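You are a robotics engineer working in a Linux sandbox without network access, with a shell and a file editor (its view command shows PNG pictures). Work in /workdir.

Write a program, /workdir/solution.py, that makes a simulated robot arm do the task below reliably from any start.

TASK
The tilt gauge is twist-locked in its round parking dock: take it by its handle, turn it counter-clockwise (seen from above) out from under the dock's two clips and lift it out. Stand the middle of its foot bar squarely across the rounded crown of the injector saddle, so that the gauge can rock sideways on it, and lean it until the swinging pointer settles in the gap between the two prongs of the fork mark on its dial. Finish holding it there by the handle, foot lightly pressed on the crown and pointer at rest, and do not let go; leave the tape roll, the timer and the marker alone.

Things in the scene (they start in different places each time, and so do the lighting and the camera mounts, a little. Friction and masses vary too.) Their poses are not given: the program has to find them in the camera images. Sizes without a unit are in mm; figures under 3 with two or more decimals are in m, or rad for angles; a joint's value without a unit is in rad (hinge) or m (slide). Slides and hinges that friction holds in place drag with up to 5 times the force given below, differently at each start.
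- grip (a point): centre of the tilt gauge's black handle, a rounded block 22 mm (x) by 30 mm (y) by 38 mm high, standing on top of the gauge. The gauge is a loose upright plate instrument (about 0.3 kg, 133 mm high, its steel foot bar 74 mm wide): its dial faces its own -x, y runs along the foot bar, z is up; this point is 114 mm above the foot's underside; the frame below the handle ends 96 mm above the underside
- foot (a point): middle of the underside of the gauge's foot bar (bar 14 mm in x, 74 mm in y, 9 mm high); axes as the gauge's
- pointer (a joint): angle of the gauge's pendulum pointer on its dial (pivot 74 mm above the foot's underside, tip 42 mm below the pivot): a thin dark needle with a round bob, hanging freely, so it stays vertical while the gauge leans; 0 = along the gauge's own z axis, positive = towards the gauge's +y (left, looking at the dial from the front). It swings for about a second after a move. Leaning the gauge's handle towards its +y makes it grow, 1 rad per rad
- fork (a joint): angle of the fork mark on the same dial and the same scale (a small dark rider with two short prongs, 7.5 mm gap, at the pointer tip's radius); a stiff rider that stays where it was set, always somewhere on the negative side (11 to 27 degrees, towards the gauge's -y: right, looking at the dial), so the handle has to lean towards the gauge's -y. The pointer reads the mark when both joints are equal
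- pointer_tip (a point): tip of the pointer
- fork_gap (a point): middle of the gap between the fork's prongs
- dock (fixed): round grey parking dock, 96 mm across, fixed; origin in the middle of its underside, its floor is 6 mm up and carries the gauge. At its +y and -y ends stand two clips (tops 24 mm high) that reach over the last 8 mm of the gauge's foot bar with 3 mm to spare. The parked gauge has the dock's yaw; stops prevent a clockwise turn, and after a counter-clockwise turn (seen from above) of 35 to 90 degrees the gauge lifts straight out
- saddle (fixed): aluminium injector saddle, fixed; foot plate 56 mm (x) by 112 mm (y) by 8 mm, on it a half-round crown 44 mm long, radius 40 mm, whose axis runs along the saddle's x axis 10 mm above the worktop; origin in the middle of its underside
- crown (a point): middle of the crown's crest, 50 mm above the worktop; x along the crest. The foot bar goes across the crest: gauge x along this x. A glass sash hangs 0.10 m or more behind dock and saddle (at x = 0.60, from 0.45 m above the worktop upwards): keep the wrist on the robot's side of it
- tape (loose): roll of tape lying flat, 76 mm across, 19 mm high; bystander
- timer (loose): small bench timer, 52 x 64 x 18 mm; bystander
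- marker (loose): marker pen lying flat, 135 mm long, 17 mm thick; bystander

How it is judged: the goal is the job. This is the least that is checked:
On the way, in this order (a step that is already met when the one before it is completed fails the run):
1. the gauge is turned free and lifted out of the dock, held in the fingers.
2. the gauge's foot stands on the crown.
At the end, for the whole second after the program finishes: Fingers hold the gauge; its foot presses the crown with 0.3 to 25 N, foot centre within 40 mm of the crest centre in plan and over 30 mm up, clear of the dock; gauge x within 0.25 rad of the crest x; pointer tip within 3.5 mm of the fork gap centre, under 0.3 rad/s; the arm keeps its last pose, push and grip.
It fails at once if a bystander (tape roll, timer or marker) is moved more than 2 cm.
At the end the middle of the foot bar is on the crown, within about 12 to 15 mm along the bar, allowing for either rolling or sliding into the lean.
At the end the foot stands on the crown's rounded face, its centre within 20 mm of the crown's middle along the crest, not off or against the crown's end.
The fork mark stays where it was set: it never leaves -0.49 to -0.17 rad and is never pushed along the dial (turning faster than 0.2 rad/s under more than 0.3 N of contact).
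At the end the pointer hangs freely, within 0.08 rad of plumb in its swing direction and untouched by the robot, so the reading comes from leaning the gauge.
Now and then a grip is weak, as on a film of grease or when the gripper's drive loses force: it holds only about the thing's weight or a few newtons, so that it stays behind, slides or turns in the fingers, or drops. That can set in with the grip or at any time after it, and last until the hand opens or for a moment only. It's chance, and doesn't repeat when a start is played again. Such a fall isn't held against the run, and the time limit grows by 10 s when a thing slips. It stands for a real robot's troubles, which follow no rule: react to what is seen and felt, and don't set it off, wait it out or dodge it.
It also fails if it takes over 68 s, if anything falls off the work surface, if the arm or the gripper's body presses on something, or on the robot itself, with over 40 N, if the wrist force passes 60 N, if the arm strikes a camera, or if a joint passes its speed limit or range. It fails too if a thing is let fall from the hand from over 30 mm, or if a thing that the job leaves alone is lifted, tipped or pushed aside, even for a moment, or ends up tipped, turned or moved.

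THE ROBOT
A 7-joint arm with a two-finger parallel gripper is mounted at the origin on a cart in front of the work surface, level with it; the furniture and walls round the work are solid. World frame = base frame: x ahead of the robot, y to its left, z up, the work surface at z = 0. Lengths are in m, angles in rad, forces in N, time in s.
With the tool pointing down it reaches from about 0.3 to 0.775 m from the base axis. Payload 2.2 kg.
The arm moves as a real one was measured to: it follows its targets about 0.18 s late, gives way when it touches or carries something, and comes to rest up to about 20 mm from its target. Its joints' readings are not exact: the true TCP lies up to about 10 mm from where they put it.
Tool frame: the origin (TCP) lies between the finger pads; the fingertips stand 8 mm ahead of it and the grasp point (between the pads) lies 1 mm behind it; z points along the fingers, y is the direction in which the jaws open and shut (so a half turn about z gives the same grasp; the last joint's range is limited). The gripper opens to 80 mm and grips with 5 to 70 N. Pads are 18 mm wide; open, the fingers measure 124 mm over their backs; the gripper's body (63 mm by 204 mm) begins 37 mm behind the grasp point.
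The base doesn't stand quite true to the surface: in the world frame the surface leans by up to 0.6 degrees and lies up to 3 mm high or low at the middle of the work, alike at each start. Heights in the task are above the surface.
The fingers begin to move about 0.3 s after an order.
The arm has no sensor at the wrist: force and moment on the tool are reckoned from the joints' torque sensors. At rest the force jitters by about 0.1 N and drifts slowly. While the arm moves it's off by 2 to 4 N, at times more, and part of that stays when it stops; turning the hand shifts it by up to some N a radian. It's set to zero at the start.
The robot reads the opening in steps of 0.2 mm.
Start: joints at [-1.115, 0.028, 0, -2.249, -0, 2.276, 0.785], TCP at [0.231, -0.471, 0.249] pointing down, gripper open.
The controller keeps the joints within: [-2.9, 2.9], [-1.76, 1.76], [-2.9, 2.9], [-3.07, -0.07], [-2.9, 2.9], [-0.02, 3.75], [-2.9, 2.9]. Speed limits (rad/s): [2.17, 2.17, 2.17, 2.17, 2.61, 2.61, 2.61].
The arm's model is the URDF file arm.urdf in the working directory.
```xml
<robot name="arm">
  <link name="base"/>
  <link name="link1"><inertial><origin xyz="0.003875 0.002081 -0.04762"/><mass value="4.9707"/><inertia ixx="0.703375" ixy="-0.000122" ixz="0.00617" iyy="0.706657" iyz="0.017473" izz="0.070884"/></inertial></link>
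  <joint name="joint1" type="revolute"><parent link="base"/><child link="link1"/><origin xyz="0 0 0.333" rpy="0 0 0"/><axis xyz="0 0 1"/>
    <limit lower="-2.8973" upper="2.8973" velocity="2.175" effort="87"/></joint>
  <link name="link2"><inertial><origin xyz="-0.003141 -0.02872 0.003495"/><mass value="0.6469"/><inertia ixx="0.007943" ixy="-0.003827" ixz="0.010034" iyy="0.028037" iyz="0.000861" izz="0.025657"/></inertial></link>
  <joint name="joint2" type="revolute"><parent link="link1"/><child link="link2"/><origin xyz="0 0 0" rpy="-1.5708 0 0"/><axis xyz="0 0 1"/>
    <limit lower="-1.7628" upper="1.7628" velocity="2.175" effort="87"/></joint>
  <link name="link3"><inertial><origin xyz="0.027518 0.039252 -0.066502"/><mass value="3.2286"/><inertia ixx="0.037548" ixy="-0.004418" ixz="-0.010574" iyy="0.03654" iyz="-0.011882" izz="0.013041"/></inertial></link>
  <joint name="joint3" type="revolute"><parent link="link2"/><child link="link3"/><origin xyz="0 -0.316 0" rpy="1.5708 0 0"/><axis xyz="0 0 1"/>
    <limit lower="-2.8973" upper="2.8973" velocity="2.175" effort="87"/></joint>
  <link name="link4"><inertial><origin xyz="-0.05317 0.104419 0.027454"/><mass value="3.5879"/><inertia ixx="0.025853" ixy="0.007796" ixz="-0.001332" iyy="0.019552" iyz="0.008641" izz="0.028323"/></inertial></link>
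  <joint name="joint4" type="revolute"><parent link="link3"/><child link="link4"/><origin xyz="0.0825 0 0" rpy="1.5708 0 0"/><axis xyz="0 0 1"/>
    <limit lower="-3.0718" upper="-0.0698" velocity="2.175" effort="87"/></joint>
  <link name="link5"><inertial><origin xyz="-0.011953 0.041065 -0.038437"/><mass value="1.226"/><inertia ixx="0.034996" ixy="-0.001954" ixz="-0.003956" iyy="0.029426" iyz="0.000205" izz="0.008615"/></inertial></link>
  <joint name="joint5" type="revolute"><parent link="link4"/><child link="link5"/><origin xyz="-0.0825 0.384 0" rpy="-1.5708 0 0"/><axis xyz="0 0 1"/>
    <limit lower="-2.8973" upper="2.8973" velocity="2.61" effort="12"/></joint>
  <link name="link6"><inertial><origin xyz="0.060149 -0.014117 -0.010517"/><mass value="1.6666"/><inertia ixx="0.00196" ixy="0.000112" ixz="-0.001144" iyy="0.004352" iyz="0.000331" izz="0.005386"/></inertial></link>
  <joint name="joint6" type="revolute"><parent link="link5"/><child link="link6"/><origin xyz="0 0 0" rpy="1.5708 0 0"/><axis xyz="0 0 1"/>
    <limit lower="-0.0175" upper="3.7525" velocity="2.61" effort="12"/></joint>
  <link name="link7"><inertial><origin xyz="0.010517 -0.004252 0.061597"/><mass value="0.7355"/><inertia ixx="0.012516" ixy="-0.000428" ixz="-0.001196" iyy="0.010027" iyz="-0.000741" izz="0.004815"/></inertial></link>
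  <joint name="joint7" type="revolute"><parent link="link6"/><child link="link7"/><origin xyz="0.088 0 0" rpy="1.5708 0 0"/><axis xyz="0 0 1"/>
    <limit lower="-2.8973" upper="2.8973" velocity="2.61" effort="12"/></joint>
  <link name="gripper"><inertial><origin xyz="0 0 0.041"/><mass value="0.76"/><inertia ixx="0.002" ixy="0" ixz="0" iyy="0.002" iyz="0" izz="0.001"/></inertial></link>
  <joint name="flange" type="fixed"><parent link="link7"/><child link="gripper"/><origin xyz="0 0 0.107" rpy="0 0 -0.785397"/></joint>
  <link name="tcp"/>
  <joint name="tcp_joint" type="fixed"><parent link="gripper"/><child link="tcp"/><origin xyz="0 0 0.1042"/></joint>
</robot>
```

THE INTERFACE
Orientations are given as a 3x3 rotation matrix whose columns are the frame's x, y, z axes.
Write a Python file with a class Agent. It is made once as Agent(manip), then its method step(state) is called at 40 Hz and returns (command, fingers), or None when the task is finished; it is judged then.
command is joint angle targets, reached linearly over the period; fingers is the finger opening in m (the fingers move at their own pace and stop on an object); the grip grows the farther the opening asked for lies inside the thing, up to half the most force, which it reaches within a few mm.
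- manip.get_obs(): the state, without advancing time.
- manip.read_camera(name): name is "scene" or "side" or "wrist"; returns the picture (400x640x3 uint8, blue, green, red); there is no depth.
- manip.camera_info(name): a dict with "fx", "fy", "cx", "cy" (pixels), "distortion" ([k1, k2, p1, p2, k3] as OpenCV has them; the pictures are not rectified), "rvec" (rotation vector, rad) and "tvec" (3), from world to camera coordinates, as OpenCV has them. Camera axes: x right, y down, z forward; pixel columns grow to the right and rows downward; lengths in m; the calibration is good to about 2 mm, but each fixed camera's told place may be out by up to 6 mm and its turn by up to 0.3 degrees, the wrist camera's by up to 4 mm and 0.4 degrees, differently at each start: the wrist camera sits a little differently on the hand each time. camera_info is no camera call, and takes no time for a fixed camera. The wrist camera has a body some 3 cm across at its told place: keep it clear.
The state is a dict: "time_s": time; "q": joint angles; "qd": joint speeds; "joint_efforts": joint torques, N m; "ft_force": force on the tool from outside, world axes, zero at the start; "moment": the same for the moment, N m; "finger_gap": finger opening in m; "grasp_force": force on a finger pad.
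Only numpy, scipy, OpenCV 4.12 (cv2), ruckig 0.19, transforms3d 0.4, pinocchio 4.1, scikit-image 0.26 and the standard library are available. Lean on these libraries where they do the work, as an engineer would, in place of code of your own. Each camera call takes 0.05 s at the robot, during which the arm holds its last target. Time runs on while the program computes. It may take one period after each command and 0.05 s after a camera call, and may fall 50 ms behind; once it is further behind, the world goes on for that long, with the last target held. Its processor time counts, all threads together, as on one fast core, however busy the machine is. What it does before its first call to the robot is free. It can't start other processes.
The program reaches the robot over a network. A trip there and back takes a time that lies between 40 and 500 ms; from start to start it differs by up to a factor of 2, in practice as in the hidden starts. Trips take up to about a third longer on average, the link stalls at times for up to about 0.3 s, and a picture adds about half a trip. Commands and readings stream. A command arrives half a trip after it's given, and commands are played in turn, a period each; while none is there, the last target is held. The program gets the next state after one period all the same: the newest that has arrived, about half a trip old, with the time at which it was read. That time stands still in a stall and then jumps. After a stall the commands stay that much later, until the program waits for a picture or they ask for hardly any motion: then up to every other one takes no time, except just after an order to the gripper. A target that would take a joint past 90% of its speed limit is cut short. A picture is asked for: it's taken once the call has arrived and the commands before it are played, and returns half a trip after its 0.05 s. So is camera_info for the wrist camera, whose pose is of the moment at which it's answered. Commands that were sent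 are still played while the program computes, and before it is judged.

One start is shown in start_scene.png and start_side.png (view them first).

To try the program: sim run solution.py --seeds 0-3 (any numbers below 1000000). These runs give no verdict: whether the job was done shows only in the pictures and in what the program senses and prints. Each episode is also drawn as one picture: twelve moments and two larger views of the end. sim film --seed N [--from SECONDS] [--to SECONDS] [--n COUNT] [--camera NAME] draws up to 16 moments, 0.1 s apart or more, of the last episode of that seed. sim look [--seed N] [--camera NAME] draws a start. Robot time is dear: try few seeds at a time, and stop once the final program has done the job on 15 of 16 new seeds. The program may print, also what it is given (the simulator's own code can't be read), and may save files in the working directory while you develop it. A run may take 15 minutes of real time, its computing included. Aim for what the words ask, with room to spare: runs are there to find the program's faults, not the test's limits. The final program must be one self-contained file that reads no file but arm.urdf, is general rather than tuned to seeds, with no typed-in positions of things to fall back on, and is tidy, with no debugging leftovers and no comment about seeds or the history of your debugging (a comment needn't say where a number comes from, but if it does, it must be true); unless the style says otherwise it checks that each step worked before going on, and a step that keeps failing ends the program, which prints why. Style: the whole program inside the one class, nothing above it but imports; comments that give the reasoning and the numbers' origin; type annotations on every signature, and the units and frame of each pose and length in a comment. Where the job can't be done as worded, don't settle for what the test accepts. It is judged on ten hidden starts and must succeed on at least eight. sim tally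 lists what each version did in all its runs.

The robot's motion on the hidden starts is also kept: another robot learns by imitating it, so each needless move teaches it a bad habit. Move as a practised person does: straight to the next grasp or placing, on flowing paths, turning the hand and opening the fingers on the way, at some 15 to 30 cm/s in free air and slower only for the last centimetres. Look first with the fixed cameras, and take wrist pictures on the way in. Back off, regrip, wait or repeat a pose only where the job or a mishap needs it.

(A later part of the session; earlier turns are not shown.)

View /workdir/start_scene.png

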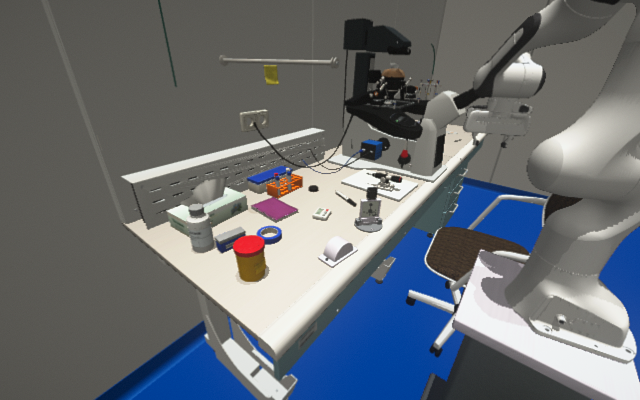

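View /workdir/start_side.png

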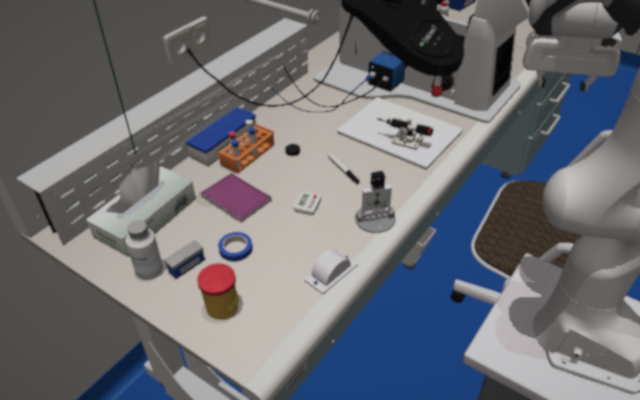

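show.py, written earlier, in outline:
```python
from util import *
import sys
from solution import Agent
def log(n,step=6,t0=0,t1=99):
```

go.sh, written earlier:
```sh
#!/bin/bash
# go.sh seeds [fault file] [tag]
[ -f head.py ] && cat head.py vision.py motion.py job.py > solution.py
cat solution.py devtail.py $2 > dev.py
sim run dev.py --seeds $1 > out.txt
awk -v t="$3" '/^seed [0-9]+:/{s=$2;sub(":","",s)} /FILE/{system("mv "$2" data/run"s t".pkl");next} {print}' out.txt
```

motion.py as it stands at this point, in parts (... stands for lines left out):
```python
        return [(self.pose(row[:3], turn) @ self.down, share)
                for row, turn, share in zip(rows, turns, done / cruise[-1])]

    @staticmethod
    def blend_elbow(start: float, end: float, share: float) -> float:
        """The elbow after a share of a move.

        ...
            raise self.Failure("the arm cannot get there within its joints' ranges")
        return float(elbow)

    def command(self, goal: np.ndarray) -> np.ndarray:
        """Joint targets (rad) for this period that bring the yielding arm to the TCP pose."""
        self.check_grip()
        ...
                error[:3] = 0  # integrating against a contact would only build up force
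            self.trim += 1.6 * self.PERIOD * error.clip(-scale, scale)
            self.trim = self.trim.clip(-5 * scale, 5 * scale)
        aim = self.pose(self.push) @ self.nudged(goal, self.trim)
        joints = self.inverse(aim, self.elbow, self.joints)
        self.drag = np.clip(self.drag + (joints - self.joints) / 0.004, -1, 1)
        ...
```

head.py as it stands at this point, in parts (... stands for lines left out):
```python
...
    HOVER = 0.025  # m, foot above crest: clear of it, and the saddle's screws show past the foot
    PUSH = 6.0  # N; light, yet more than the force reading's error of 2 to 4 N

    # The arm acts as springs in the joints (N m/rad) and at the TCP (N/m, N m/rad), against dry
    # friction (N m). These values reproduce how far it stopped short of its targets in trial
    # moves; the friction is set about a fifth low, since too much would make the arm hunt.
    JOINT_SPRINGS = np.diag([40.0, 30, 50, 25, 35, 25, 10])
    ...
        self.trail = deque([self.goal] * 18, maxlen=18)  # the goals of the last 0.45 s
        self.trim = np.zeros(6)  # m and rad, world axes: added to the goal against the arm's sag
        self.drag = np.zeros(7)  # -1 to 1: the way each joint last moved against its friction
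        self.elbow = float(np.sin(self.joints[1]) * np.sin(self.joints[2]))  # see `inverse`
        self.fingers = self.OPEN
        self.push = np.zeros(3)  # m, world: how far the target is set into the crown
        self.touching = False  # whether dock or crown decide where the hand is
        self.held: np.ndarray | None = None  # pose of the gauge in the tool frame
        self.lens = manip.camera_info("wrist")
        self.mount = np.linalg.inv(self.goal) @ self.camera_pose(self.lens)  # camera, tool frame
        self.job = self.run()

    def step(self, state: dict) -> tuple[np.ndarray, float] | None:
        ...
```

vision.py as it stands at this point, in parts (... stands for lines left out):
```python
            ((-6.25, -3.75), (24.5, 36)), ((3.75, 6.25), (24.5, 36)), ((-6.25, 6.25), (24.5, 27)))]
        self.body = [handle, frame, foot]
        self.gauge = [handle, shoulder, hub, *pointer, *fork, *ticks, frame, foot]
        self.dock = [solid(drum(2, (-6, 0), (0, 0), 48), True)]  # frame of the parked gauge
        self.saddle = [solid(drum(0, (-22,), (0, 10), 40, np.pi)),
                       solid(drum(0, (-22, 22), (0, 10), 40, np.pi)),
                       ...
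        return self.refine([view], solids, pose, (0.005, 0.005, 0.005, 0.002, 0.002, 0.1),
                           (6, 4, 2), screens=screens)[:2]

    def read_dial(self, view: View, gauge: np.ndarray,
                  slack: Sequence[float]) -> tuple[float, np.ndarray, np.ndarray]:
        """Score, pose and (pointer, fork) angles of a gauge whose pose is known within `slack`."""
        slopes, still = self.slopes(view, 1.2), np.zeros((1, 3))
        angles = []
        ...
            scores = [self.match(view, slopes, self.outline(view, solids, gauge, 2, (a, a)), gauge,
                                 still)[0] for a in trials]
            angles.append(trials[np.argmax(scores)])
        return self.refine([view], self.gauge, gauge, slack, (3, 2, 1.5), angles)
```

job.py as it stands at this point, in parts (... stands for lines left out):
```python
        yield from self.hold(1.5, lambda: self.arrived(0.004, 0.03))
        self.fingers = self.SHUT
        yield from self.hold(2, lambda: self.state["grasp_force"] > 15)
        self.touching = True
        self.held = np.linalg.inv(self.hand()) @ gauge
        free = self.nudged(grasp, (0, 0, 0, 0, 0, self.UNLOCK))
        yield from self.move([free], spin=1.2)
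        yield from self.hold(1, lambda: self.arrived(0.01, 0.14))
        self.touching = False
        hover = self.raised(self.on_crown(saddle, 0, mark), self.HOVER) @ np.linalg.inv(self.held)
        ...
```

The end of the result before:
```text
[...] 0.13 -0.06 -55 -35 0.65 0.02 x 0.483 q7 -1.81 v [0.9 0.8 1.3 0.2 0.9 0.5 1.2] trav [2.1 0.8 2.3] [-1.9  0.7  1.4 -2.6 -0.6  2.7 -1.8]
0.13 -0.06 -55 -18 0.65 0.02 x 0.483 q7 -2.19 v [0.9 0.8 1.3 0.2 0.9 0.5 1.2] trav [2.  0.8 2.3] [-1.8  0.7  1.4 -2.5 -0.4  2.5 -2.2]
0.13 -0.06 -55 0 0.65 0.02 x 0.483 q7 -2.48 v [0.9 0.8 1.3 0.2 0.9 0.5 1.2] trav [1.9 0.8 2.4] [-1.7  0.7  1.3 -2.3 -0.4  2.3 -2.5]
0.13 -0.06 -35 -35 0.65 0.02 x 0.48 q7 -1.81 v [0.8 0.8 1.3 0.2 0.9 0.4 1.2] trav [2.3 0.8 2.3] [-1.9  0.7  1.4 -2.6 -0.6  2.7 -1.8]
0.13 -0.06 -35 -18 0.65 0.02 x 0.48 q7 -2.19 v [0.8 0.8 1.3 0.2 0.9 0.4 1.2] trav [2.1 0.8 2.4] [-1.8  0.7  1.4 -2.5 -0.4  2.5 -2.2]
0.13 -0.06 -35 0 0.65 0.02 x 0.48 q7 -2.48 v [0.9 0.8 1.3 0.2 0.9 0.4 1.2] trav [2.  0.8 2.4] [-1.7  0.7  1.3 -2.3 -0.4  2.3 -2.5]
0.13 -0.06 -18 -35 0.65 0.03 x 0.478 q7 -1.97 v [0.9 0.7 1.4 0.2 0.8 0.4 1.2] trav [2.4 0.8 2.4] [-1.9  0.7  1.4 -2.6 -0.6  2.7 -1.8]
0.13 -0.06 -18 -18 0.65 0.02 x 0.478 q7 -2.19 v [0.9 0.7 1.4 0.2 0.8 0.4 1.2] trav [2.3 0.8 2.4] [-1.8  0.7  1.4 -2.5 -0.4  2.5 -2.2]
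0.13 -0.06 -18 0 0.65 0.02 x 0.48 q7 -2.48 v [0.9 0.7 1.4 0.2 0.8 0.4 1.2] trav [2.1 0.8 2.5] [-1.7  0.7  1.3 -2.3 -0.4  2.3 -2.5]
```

```bash
cd /workdir; python - <<'E'
import re
s=open('motion.py').read()
a=s.index('    @staticmethod\n    def blend_elbow');b=s.index('    def command(')
s=s[:a]+s[b:]
a=s.index('        aim = self.pose(self.push)');b=s.index('    def hold(')
s=s[:a]+'''        joints = self.inverse(self.nudged(goal, self.trim), self.elbow, self.joints)
        if self.room(joints) < 0.05:
            raise self.Failure("the next pose lies beyond a joint's range")
        self.drag = np.clip(self.drag + (joints - self.joints) / 0.004, -1, 1)
        self.joints = joints
        # Stretch the springs by just enough to beat the friction and to give the push.
        jacobian = self.jacobian(joints)
        springs = self.JOINT_SPRINGS + jacobian.T @ self.TCP_SPRINGS @ jacobian
        torques = self.FRICTION * self.drag + self.push @ jacobian[:3]
        return joints + np.linalg.solve(springs, torques)

    def room(self, joints: np.ndarray) -> float:
        """The least distance of a joint from the end of its range, rad."""
        return min((joints - self.model.lowerPositionLimit).min(),
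                   (self.model.upperPositionLimit - joints).min())

    def move(self, poses: Sequence[np.ndarray], speed: float = 0.25, spin: float = 1.3,
             until: Callable[[], bool] = lambda: False) -> Generator[np.ndarray, None, bool]:
        """Sends the TCP along a path (see `path`); returns whether `until` cut it short."""
        start = self.elbow
        for goal, share in self.path([self.goal, *poses], speed, spin):
            if until():
                return True
            # The first move swings the elbow out. It does so geometrically, because with the upper
            # arm near upright the first bit of tilt already takes a wide turn of joints 1 and 3.
            self.elbow = (start + 0.008) ** (1 - share) * (self.ELBOW + 0.008) ** share - 0.008
            yield self.command(goal)
        return False

'''+s[b:]
open('motion.py','w').write(s)
s=open('head.py').read()
s=re.sub(r'    STIFFNESS.*\n','''    # With the camera on the dial's side, unlocking and leaning can each wind joint 7 past its
    # stop. Carrying the elbow this far to the right (see `inverse`) unwinds it by about 0.6 rad.
    ELBOW = 0.65
''',s)
s=re.sub(r'    DEEPEST.*\n','    WEIGHT = 3.0  # N\n',s)
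s=s.replace('# m, world: how far the target is set into the crown','# N, world axes: force that the hand is to exert')
s=s.replace('self.elbow = float(np.sin(self.joints[1]) * np.sin(self.joints[2]))','self.elbow = abs(np.sin(self.joints[1]) * np.sin(self.joints[2]))')
s=s.replace('''        self.job = ''','''        self.dock_pose = np.eye(4)  # pose of the gauge as it was parked; found by the cameras
        self.saddle_pose = np.eye(4)  # likewise
        self.mark = 0.0  # rad, lean towards -y that the fork asks for; read off the dial
        self.job = ''')
open('head.py','w').write(s)
s=open('vision.py').read()
s=s.replace('''        self.dock = [''','''        self.rigid = [part for part in self.gauge if part.hinge < 0]
        self.jaws = box((-10, 10), (-42, 42), (-25, 9))  # tool frame: both fingers, on the handle
        self.dock = [''')
s=s.replace('''    def read_dial(self, view: View, gauge: np.ndarray,
                  slack: Sequence[float]) -> tuple[float, np.ndarray, np.ndarray]:
        """Score, pose and (pointer, fork) angles of a gauge whose pose is known within `slack`."""''','''    def read_dial(self, view: View, gauge: np.ndarray,
                  screens: Sequence[np.ndarray] = ()) -> tuple[float, np.ndarray, np.ndarray]:
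        """Score, pose and (pointer, fork) angles in rad of a gauge whose pose is nearly known."""''').replace('''gauge, slack, (3, 2, 1.5), angles)''','''gauge, np.repeat([0.002, 0.02], 3), (3, 2, 1.5),
                           angles, screens)''')
open('vision.py','w').write(s)
E
cat > job.py <<'E'

    # ------------------------------------------------------------------ poses of the job

    def raised(self, pose: np.ndarray, height: float) -> np.ndarray:
        """The pose moved up by `height` (m, world z)."""
        return self.pose((0, 0, height)) @ pose

    def grasp_pose(self, gauge: np.ndarray) -> np.ndarray:
        """TCP pose on the handle of a gauge at this pose; the fingertips stop 8 mm off the frame."""
        return gauge @ self.pose((0, 0, self.GRIP_HEIGHT - 0.002)) @ self.down

    def carrying(self, gauge: np.ndarray) -> np.ndarray:
        """TCP pose that puts the held gauge at this pose."""
        return gauge @ np.linalg.inv(self.held)

    def on_crown(self, lean: float) -> np.ndarray:
        """Pose of the gauge on the crown, rolled without sliding by `lean` (rad) towards its -y.

        Sliding would lever the handle against the jaws. Rolling walks the contact up to 19 mm
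        along the bar, so the bar is set down 3 to 7 mm towards the lean: its middle then stays
        within 12 mm of the contact throughout.
        """
        along = self.CROWN_RADIUS * (lean - 0.4 * self.mark)
        return (self.saddle_pose @ self.pose((0, 0, self.CROWN_AXIS), (lean, 0, 0))
                @ self.pose((0, along, self.CROWN_RADIUS)))

    def arc_to(self, end: np.ndarray) -> list[np.ndarray]:
        """Corners of a gentle arc round the base to a TCP pose.

        The chord would tip the upper arm back through the shoulder's singular pose.
        """
        line = self.path([self.goal, end], 0.5, 3)
        here, there = (complex(*pose[:2, 3]) for pose in (self.goal, end))
        corners = []
        for share in (1 / 6, 1 / 2, 5 / 6):
            corner = min(line, key=lambda item: abs(item[1] - share))[0].copy()
            place = here * (there / here) ** share
            corner[:3, 3] = place.real, place.imag, (corner[2, 3] + end[2, 3]) / 2
            corners.append(corner)
        return [*corners, end]

    def look_pose(self, gauge: np.ndarray) -> np.ndarray:
        """TCP pose on the way in from which the wrist camera sees dock, dial and handle."""
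        return self.grasp_pose(gauge @ self.pose((-0.015, 0, 0.065)))

    # ------------------------------------------------------------------ steps of the job

    def locate(self) -> None:
        """Finds dock and saddle with the fixed cameras."""
        # The band of the bench between the robot and the sash; the dial faces the robot's side.
        middles = [(0.45, y) for y in (-0.3, -0.1, 0.1, 0.3)]
        rests = [self.pose(turn=(0, 0, yaw)) for yaw in np.radians(np.arange(-90, 90, 15))]
        parked = [self.raised(rest, self.DOCK_FLOOR) for rest in rests]
        for _ in range(3):
            views = self.fixed_views()
            dock_score, self.dock_pose = self.survey(views, self.body + self.dock, parked, middles)
            saddle_score, self.saddle_pose = self.survey(views, self.saddle, rests, middles)
            print('DBG survey', dock_score, saddle_score)
            if min(dock_score, saddle_score) > self.SEEN:
                return
        raise self.Failure("the fixed cameras do not show the docked gauge and the saddle")

    def look_at_standing(self, guess: np.ndarray,
                         surround: Sequence[Solid]) -> Generator[np.ndarray, None, np.ndarray]:
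        """Pose of the standing gauge by the wrist camera; reads the fork mark too."""
        solids = [solid for solid in self.gauge if solid.hinge != self.FORK] + list(surround)
        for reach in ((0.03, 0.03, 0.012), (0.045, 0.045, 0.024)):
            view = yield from self.wrist_view()
            _, gauge = self.home_in(view, solids, guess, reach)
            score, _, (_, fork) = self.read_dial(view, gauge)
            print('DBG standing', round(score, 2), self.difference(gauge, guess).round(4), round(fork, 3))
            if score > self.READ:
                self.mark = -fork
                return gauge
        raise self.Mishap("the wrist camera does not show the gauge standing where it should")

    def look_at_held(self) -> Generator[np.ndarray, None, tuple[View, np.ndarray]]:
        """Measures how the gauge sits in the fingers; returns the view and (pointer, fork), rad."""
        view = yield from self.wrist_view()
        hand = self.hand()
        screens = [self.apply(hand, self.jaws)]
        # Between flat pads it can only slide, and pitch about the jaws' axis.
        for reach, pitches in (((0.006, 0.006, 0.006), (0,)),
                               ((0.012, 0.012, 0.024), np.linspace(-0.3, 0.3, 13))):
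            poses = [hand @ self.pose(turn=(0, pitch, 0)) @ self.held for pitch in pitches]
            _, gauge = self.search([view], self.rigid, poses, self.grid(reach, (0.0012, 0.0012, 0.003)),
                                   2.5, screens)[0]
            _, gauge, _ = self.refine([view], self.rigid, gauge, np.repeat([0.004, 0.04], 3),
                                      (6, 4), screens=screens)
            score, gauge, angles = self.read_dial(view, gauge, screens)
            print('DBG held', round(score, 2), self.difference(np.linalg.inv(hand) @ gauge, self.held).round(4), angles.round(3), pin.rpy.matrixToRpy(gauge[:3, :3]).round(3))
            if score > self.READ:
                self.held = np.linalg.inv(hand) @ gauge
                return view, angles
        raise self.Mishap("the dial is not to be seen in the hand")

    def check_grip(self) -> None:
        """Notices, in any period, that the gauge has left the fingers."""
        if self.held is not None and self.state["finger_gap"] < self.HANDLE_WIDTH - 0.006:
            self.held = None
            raise self.Mishap("the gauge has slipped out of the fingers")

    def firm(self) -> bool:
        """Whether the pads press with most of the 35 N that they should."""
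        return self.state["grasp_force"] > 20

    def grip(self, gauge: np.ndarray, grasp: np.ndarray) -> Generator[np.ndarray, None, None]:
        """Goes in along the fingers to the TCP pose `grasp` and closes them on the handle."""
        yield from self.move([grasp @ self.pose((0, 0, -0.045)), grasp @ self.pose((0, 0, -0.015)),
                              grasp], 0.15)
        if not (yield from self.hold(2, lambda: self.arrived(0.004, 0.03))):
            raise self.Mishap("something keeps the hand from the handle")
        self.fingers = self.SHUT
        yield from self.hold(2, lambda: self.state["finger_gap"] < self.HANDLE_WIDTH + 0.003)
        self.touching = True
        gripped = yield from self.hold(0.6, self.firm)
        if not gripped or abs(self.state["finger_gap"] - self.HANDLE_WIDTH) > 0.004:
            raise self.Mishap("the fingers have no firm hold of the handle")
        self.held = np.linalg.inv(self.hand()) @ gauge

    def unlock(self) -> Generator[np.ndarray, None, None]:
        """Turns the held gauge out from under the clips."""
        turn = self.yaw(self.dock_pose) + self.UNLOCK - self.yaw(self.goal @ self.held)
        if turn > 0.05:
            yield from self.move([self.nudged(self.goal, (0, 0, 0, 0, 0, turn))])
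            if not (yield from self.hold(1.5, lambda: self.arrived(0.012, 0.12))):
                raise self.Mishap("the gauge does not turn free")
        if not self.firm():
            raise self.Mishap("the grip has gone weak")

    def carry(self, gauge: np.ndarray) -> Generator[np.ndarray, None, None]:
        """Lifts the held gauge straight up, and brings it over clips and crown to this pose."""
        start, end = self.goal, self.carrying(gauge)
        level = self.carrying(self.on_crown(0))[2, 3] + self.HOVER + 0.012  # m, world z of the TCP
        rise = max(level - start[2, 3], 0.0)
        self.touching, self.push = False, np.array([0, 0, self.WEIGHT])
        yield from self.move([self.raised(start, 0.15 * rise), self.raised(start, rise),
                              self.raised(end, level - end[2, 3]), end])

    def sight_saddle(self) -> Generator[np.ndarray, None, None]:
        """From the hover, measures gauge and saddle in one picture, so that its errors cancel."""
        for reach in ((0.015, 0.015, 0.006), (0.035, 0.035, 0.018)):
            view, _ = yield from self.look_at_held()
            slip = self.difference(self.grasp_pose(self.held), np.eye(4))  # tool frame
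            # The pads are 18 mm wide: beyond this they would be half off the handle.
            if not self.firm() or abs(slip[0]) > 0.01 or slip[2] > 0.014 or abs(slip[4]) > 0.2:
                raise self.Mishap("the gauge is slipping in the fingers")
            screens = [self.apply(self.hand() @ self.held, part.corners) for part in self.body]
            score, saddle = self.home_in(view, self.saddle, self.saddle_pose, reach,
                                         [np.vstack(screens)])
            print('DBG saddle', round(score, 2), self.difference(saddle, self.saddle_pose).round(4), slip.round(4))
            if score > self.SEEN:
                self.saddle_pose = saddle
                return
        raise self.Failure("the wrist camera does not show the saddle under the gauge")

    def touch_down(self, gauge: np.ndarray) -> Generator[np.ndarray, None, np.ndarray]:
        """Lowers the held gauge to about this pose, until its foot is felt to stand.

        Returns the force reading (N, world axes) that stands for a free foot.
        """
        landing = self.carrying(gauge)
        tare = np.array(self.state["ft_force"])

        def standing() -> bool:
            # While the arm moves the reading can be out by 4 N, so a light force counts only
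            # once the descent has stalled.
            sinking = -self.jacobian(np.asarray(self.state["q"]))[2] @ self.state["qd"]
            stalled = sinking < 0.008 and self.hand()[2, 3] < landing[2, 3] + 0.008
            return self.state["ft_force"][2] - tare[2] > (3 if stalled else 8)

        felt = yield from self.move([self.raised(landing, 0.012), self.raised(landing, 0.004),
                                     landing], 0.06, until=standing)
        self.touching = True
        if not (felt or (yield from self.move([self.raised(landing, -0.025)], 0.015,
                                              until=standing))):
            raise self.Mishap("the foot finds nothing to stand on")
        print('DBG touch', self.difference(self.hand(), landing).round(4), self.difference(self.goal, landing).round(4)[2])
        return tare

    def roll(self, start: float, end: float) -> Generator[np.ndarray, None, None]:
        """Rolls the gauge on the crown from one lean to another (rad), pressing along its z."""
        periods = round((0.6 + 2.5 * abs(end - start)) / self.PERIOD)
        for phase in np.linspace(0, np.pi, periods):
            gauge = self.on_crown(start + (end - start) * (1 - np.cos(phase)) / 2)
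            wanted = np.array([0, 0, self.WEIGHT]) - self.press * gauge[:3, 2]
            self.push += 0.2 * (wanted - self.push)
            yield self.command(self.carrying(gauge))

    def lean_to_mark(self, tare: np.ndarray) -> Generator[np.ndarray, None, None]:
        """Leans the standing gauge until its pointer rests in the fork, foot lightly pressed.

        `tare` is the force reading (N, world axes) with the foot free.
        """
        # The touch tells the crest's height better than the camera does.
        landing = self.carrying(self.on_crown(0))
        self.saddle_pose = self.raised(self.saddle_pose, self.hand()[2, 3] - landing[2, 3])
        self.press = self.PUSH
        lean, wanted = 0.0, self.mark
        for _ in range(6):
            yield from self.roll(lean, wanted)
            lean = wanted
            yield from self.hold(0.7)  # the arm's lag, and most of the pointer's swing
            pointer, fork = yield from self.settled_reading()
            force = (self.state["ft_force"] - tare) @ self.on_crown(lean)[:3, 2]
            print('DBG lean', round(pointer - fork, 3), round(force, 1), self.difference(self.hand() @ self.held, self.on_crown(lean)).round(4))
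            # 0.025 rad is 1 mm at the tip, in a gap of 7.5 mm.
            if abs(pointer - fork) < 0.025 and 3.5 < force < 12:
                print(f"Done: pointer {pointer:.3f} rad, fork {fork:.3f} rad, foot {force:.1f} N")
                return
            wanted = np.clip(lean + pointer - fork, self.mark - 0.15, self.mark + 0.15)
            self.press = np.clip(self.press + 0.7 * (self.PUSH - force), 2, 12)
        raise self.Mishap("the pointer does not stay in the fork with the foot pressed")

    def settled_reading(self) -> Generator[np.ndarray, None, np.ndarray]:
        """Pointer and fork (rad), once two pictures in a row show the pointer at the same place."""
        _, before = yield from self.look_at_held()
        for _ in range(8):
            yield from self.hold(self.PERIOD)
            _, angles = yield from self.look_at_held()
            if abs(angles - before)[self.POINTER] < 0.008:
                return angles
            before = angles
        raise self.Mishap("the pointer does not come to rest")

    def run(self) -> Generator[np.ndarray, None, None]:
        self.locate()
        yield from self.move(self.arc_to(self.look_pose(self.dock_pose)), 0.36, 2.0)
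        try:
            gauge = yield from self.look_at_standing(self.dock_pose, self.dock)
            self.saddle_pose = self.pose(gauge[:3, 3] - self.dock_pose[:3, 3]) @ self.saddle_pose
            self.dock_pose = gauge
            yield from self.grip(gauge, self.grasp_pose(gauge))
            yield from self.unlock()
            yield from self.carry(self.raised(self.on_crown(0), self.HOVER))
            yield from self.sight_saddle()
            tare = yield from self.touch_down(self.on_crown(0))
            yield from self.lean_to_mark(tare)
        except self.Mishap as m:
            print(m, self.state['time_s'])
            self.held = None
            yield from self.hold(1)
            self.fixed_views()
E
python - <<'E'
s=open('/workdir/head.py').read()
s=s.replace('''
    # The arm acts''','''    SEEN, READ = 0.22, 0.36  # least scores (see `match`) for a thing found and for a dial read

    # The arm acts''').replace('''        self.touching =''','''        self.press = self.PUSH  # N, what is asked of the springs to get PUSH at the foot
        self.touching =''')
open('/workdir/head.py','w').write(s)
E
./go.sh 1-4; python -c "
from show import *
log(1,6,9);pics([1,2,3,4],3,3)"
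```

View /workdir/m.png

```text
seed 1: ran (16.48 s, 0.67 s of it while the program computed)
  peaks (forces smoothed over 0.04 s; joint_speed as a share of its limit): {'wrist_N': 5.15, 'joint_speed': 0.66}
  printed:
    DBG survey 0.44720472395420074 0.4089864194393158
    DBG standing 0.55 [ 0.0011 -0.0088  0.0013 -0.0063  0.0031 -0.0098] -0.254
    DBG held 0.51 [ 0.0001 -0.0017 -0.0023  0.0037 -0.0088  0.0039] [ 0.012 -0.252] [-0.009 -0.014 -0.351]
    DBG saddle 0.48 [ 0.0061  0.0034 -0.0003 -0.0003 -0.     -0.0003] [ 0.002  -0.0017 -0.0017  0.0048 -0.0075  0.0034]
    DBG touch [-0.0033 -0.0008  0.0046 -0.0018  0.0014  0.0033] 0.0
    DBG held 0.49 [-0.0002 -0.0003  0.0001  0.003  -0.0029 -0.0032] [-0.253 -0.25 ] [ 0.248 -0.005 -0.341]
    DBG held 0.49 [-0.      0.      0.     -0.0001 -0.0009 -0.0001] [-0.254 -0.25 ] [ 0.248 -0.006 -0.341]
    DBG lean -0.004 3.6 [ 0.0006  0.0023 -0.0004 -0.0064 -0.0034  0.0043]
    Done: pointer -0.254 rad, fork -0.250 rad, foot 3.6 N
seed 2: ran (16.81 s, 0.68 s of it while the program computed)
  peaks (forces smoothed over 0.04 s; joint_speed as a share of its limit): {'wrist_N': 5.2, 'joint_speed': 0.62}
  printed:
    DBG survey 0.4064588397741318 0.32767118513584137
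    DBG standing 0.53 [ 0.0069 -0.0115  0.001   0.001  -0.0025 -0.1844] -0.283
    DBG held 0.49 [ 0.0018  0.0016 -0.002   0.0039  0.0036 -0.0028] [-0.026 -0.292] [ 0.005  0.005 -0.546]
    DBG saddle 0.61 [ 0.0005 -0.0017  0.0004 -0.001  -0.0009 -0.0121] [ 0.0018  0.0011 -0.0011  0.0058  0.0033 -0.0042]
    DBG touch [ 0.0003 -0.0014  0.     -0.0027 -0.0009 -0.0021] -0.0045
    DBG held 0.43 [-0.0003 -0.0005  0.0004  0.0072 -0.0098  0.0013] [-0.287 -0.286] [ 0.273 -0.012 -0.565]
    DBG held 0.43 [-0.0001  0.     -0.0002 -0.0004 -0.0021 -0.001 ] [-0.286 -0.287] [ 0.273 -0.014 -0.565]
    DBG lean 0.001 6.1 [ 0.0019 -0.0018  0.     -0.0143 -0.0059 -0.0033]
    Done: pointer -0.286 rad, fork -0.287 rad, foot 6.1 N
seed 3: ran (16.47 s, 0.67 s of it while the program computed)
  peaks (forces smoothed over 0.04 s; joint_speed as a share of its limit): {'wrist_N': 6.05, 'joint_speed': 0.69}
  printed:
    DBG survey 0.47712452709674835 0.5582499802112579
    DBG standing 0.52 [-0.003  -0.0007  0.002  -0.0066  0.005  -0.0117] -0.309
    DBG held 0.41 [ 0.0006  0.0009 -0.0022  0.002   0.0019  0.003 ] [-0.013 -0.308] [-0.003  0.005 -0.508]
    DBG saddle 0.47 [ 0.0056  0.0002  0.0001 -0.0003 -0.0003 -0.0027] [ 0.0009  0.0012 -0.0015  0.0014  0.0021  0.0021]
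    DBG touch [-0.     -0.0013  0.0031 -0.0042 -0.0014  0.0003] 0.0
    DBG held 0.41 [-0.0002 -0.0003  0.0001  0.0037 -0.0013 -0.0052] [-0.309 -0.305] [ 0.3   -0.004 -0.49 ]
    DBG held 0.41 [ 0.     -0.      0.      0.0001  0.0005 -0.0008] [-0.309 -0.305] [ 0.3   -0.004 -0.489]
    DBG lean -0.005 4.6 [ 0.0037 -0.0001  0.0006 -0.009   0.0011  0.0064]
    Done: pointer -0.309 rad, fork -0.305 rad, foot 4.6 N
seed 4: ran (16.02 s, 0.65 s of it while the program computed)
  peaks (forces smoothed over 0.04 s; joint_speed as a share of its limit): {'wrist_N': 5.56, 'joint_speed': 0.45}
  printed:
    DBG survey 0.49479687213897705 0.4199041426181793
    DBG standing 0.55 [ 0.0042 -0.0004 -0.0006 -0.0018 -0.0019 -0.0361] -0.254
    DBG held 0.54 [ 0.0005  0.0019 -0.0018  0.0047 -0.0121  0.0001] [-0.04  -0.251] [ 0.001 -0.012 -0.483]
    DBG saddle 0.59 [-0.0011 -0.0047 -0.0041 -0.0001 -0.0002 -0.0013] [ 0.0019  0.0011 -0.0022  0.0066 -0.0139 -0.0003]
    DBG touch [-0.0012 -0.0014  0.0041 -0.0094  0.0029 -0.0028] 0.0
    DBG held 0.49 [ 0.     -0.      0.0002 -0.0008 -0.0019 -0.0009] [-0.266 -0.252] [ 0.252 -0.003 -0.482]
    DBG held 0.5 [-0.     -0.      0.     -0.0001 -0.0001 -0.0006] [-0.266 -0.252] [ 0.253 -0.003 -0.481]
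    DBG lean -0.013 7.1 [ 0.0014 -0.0011 -0.0002 -0.0028 -0.0019  0.001 ]
    Done: pointer -0.266 rad, fork -0.252 rad, foot 7.1 N
seed 1 drawn, picture: /workdir/pics/film_19_1.png
seed 2 drawn, picture: /workdir/pics/film_19_2.png
seed 3 drawn, picture: /workdir/pics/film_19_3.png
seed 4 drawn, picture: /workdir/pics/film_19_4.png
4 run
9.05 [ 480 -145  159] err [  -1   60   36  -12   -3 -122] trim [ 3 -3  3 -7 -6  5] F [-3.2  0.2 -3.3] g 29.8 35.0 p 3000.0 0
9.20 [ 483 -131  184] err [  -3   80   14  -11    5 -157] trim [  2  -4   3 -10  -6   8] F [-3.1 -1.1 -0.9] g 29.8 35.0 p 3000.0 0
9.35 [483 -97 195] err [  -3   81    5   -4    6 -170] trim [  1  -4   3 -13  -5   9] F [-3.6  1.7 -2. ] g 29.8 35.0 p 3000.0 0
9.49 [481 -61 198] err [  -1   80    3    2    3 -182] trim [  0  -4   2 -13  -4   7] F [-3.   1.3 -3.1] g 29.8 35.0 p 3000.0 0
9.65 [479 -23 199] err [   2   77    2    6    0 -182] trim [  0  -4   2 -13  -4   3] F [-3.3  1.8 -2.1] g 29.8 35.0 p 3000.0 0
9.79 [478   9 199] err [   4   79    1    7   -3 -185] trim [  1  -5   3 -11  -4  -1] F [-4.8  1.2 -3. ] g 29.8 35.0 p 3000.0 0
9.95 [476  45 199] err [   6   78    1    6   -6 -177] trim [  2  -6   3 -10  -5  -3] F [-4.4  1.5 -3.7] g 29.8 35.0 p 3000.0 0
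10.09 [476  77 200] err [   6   80    0    4   -6 -178] trim [ 3 -6  3 -9 -6 -5] F [-3.4  2.  -3. ] g 29.8 35.0 p 3000.0 0
10.25 [476 113 199] err [   6   78   -1    3   -6 -169] trim [ 4 -7  4 -9 -7 -6] F [-3.9  2.1 -3.6] g 29.8 35.0 p 3000.0 0
10.40 [478 146 198] err [   5   72   -3    3   -5 -150] trim [ 5 -7  4 -8 -9 -6] F [-3.6  2.3 -2.7] g 29.8 35.0 p 3000.0 0
10.55 [479 179 197] err [   3   54   -5    4   -3 -111] trim [ 6 -6  4 -8 -9 -6] F [-3.9  3.6 -3.2] g 29.8 35.0 p 3000.0 0
10.70 [481 208 196] err [  2  30  -6   7   0 -62] trim [  6  -6   4  -6 -10  -6] F [-3.7  3.7 -3.4] g 29.8 35.0 p 3000.0 0
10.83 [482 225 194] err [  1  13  -5   9   2 -27] trim [ 7 -6  4 -5 -9 -6] F [-2.9  4.  -2.8] g 29.8 35.0 p 3000.0 0
11.00 [483 233 190] err [ 0  5 -2 11  3 -8] trim [ 7 -6  5 -2 -8 -6] F [-3.1  3.9 -3.3] g 29.8 35.0 p 3000.0 0
11.47 [487 231 189] err [-4  7  0  5  4  3] trim [ 6 -5  5 -1 -8 -6] F [-3.3  2.8 -3.3] g 29.8 35.0 p 3000.0 0
11.62 [487 231 189] err [-3  8 -2  5  4  4] trim [ 5 -4  5  1 -7 -5] F [-3.3  2.9 -3.5] g 29.8 35.0 p 3000.0 0
11.78 [487 231 189] err [-1  9 -6  5  5  6] trim [ 4 -3  5  1 -6 -4] F [-3.2  2.9 -3.6] g 29.8 35.0 p 3000.0 0
11.93 [487 232 188] err [  2   9 -12   5   7   8] trim [ 3 -1  5  2 -6 -3] F [-3.2  2.4 -3.1] g 29.8 35.0 p 3000.0 0
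12.07 [487 233 185] err [  4   9 -15   5   7   7] trim [ 2  0  5  2 -5 -2] F [-3.2  2.1 -2.8] g 29.8 35.0 p 3000.0 0
12.22 [487 236 179] err [  3   6 -15   3   4   5] trim [ 2  1  5  2 -5 -1] F [-3.6  2.7 -2.7] g 29.8 35.0 p 3000.0 0
12.38 [487 239 173] err [  3   3 -11   2   1   1] trim [ 2  2  6  2 -5  0] F [-3.9  2.5 -2.7] g 29.8 35.0 p 3000.0 0
12.53 [487 241 167] err [ 3  1 -6  2 -1 -3] trim [ 3  2  6  3 -5  0] F [-4.1  3.  -1.8] g 29.8 35.0 p 3000.0 0
12.68 [488 242 166] err [ 2  0  0  5 -1 -3] trim [ 3  2  6  3 -5 -1] F [-4.1  3.4  0.1] g 29.8 35.0 p 1033.9 1
12.82 [489 242 166] err [ 0 -3  0 25 -7 -3] trim [ 3  2  6  3 -5 -2] F [-4.5  3.7 -1.4] g 29.8 35.0 p 2485.1 1
12.97 [489 242 166] err [ -1  -7   0  59 -20  -2] trim [ 3  2  6  3 -5 -3] F [-4.2  3.   0.2] g 29.8 35.0 p 2869.3 1
13.12 [490 242 166] err [ -4 -11  -1  85 -29   3] trim [ 3  2  6  3 -4 -3] F [-4.7  2.8  3.1] g 29.8 35.0 p 2982.2 1
13.27 [490 239 166] err [ -6 -14  -1  99 -37   6] trim [ 3  2  6  2 -4 -1] F [-4.6  2.9  3.2] g 29.8 35.0 p 3036.0 1
13.43 [489 234 165] err [ -6 -13  -1  94 -39   7] trim [ 3  2  6  0 -4  0] F [-4.4  2.4  3.1] g 29.8 35.0 p 3083.5 1
13.57 [487 229 165] err [ -5 -12  -1  77 -36   7] trim [ 3  2  6 -2 -5  2] F [-4.4  2.3  2.5] g 29.8 35.0 p 3129.7 1
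13.72 [485 224 164] err [ -4  -8  -1  49 -26   6] trim [ 3  2  6 -4 -6  4] F [-4.4  2.9  1.6] g 29.8 35.0 p 3164.7 1
13.87 [483 221 163] err [ -2  -5   0  20 -12   4] trim [ 3  2  6 -6 -7  5] F [-3.8  3.2  0.8] g 29.8 35.0 p 3172.0 1
14.03 [482 219 163] err [-1 -3  0  2 -3  1] trim [ 3  2  6 -8 -7  5] F [-3.7  2.7  0.5] g 29.8 35.0 p 3172.0 1
14.18 [482 219 163] err [-1 -3  0  1 -1  0] trim [ 3  2  6 -8 -7  5] F [-3.7  2.8  0. ] g 29.8 35.0 p 3172.0 1
14.32 [482 219 163] err [-1 -3  0  2  0 -2] trim [ 3  2  6 -8 -7  5] F [-3.8  2.8 -0.1] g 29.8 35.0 p 3172.0 1
14.47 [481 219 163] err [-1 -3  0  2  0 -2] trim [ 3  2  6 -8 -7  5] F [-3.9  2.7 -0.1] g 29.8 35.0 p 3172.0 1
```

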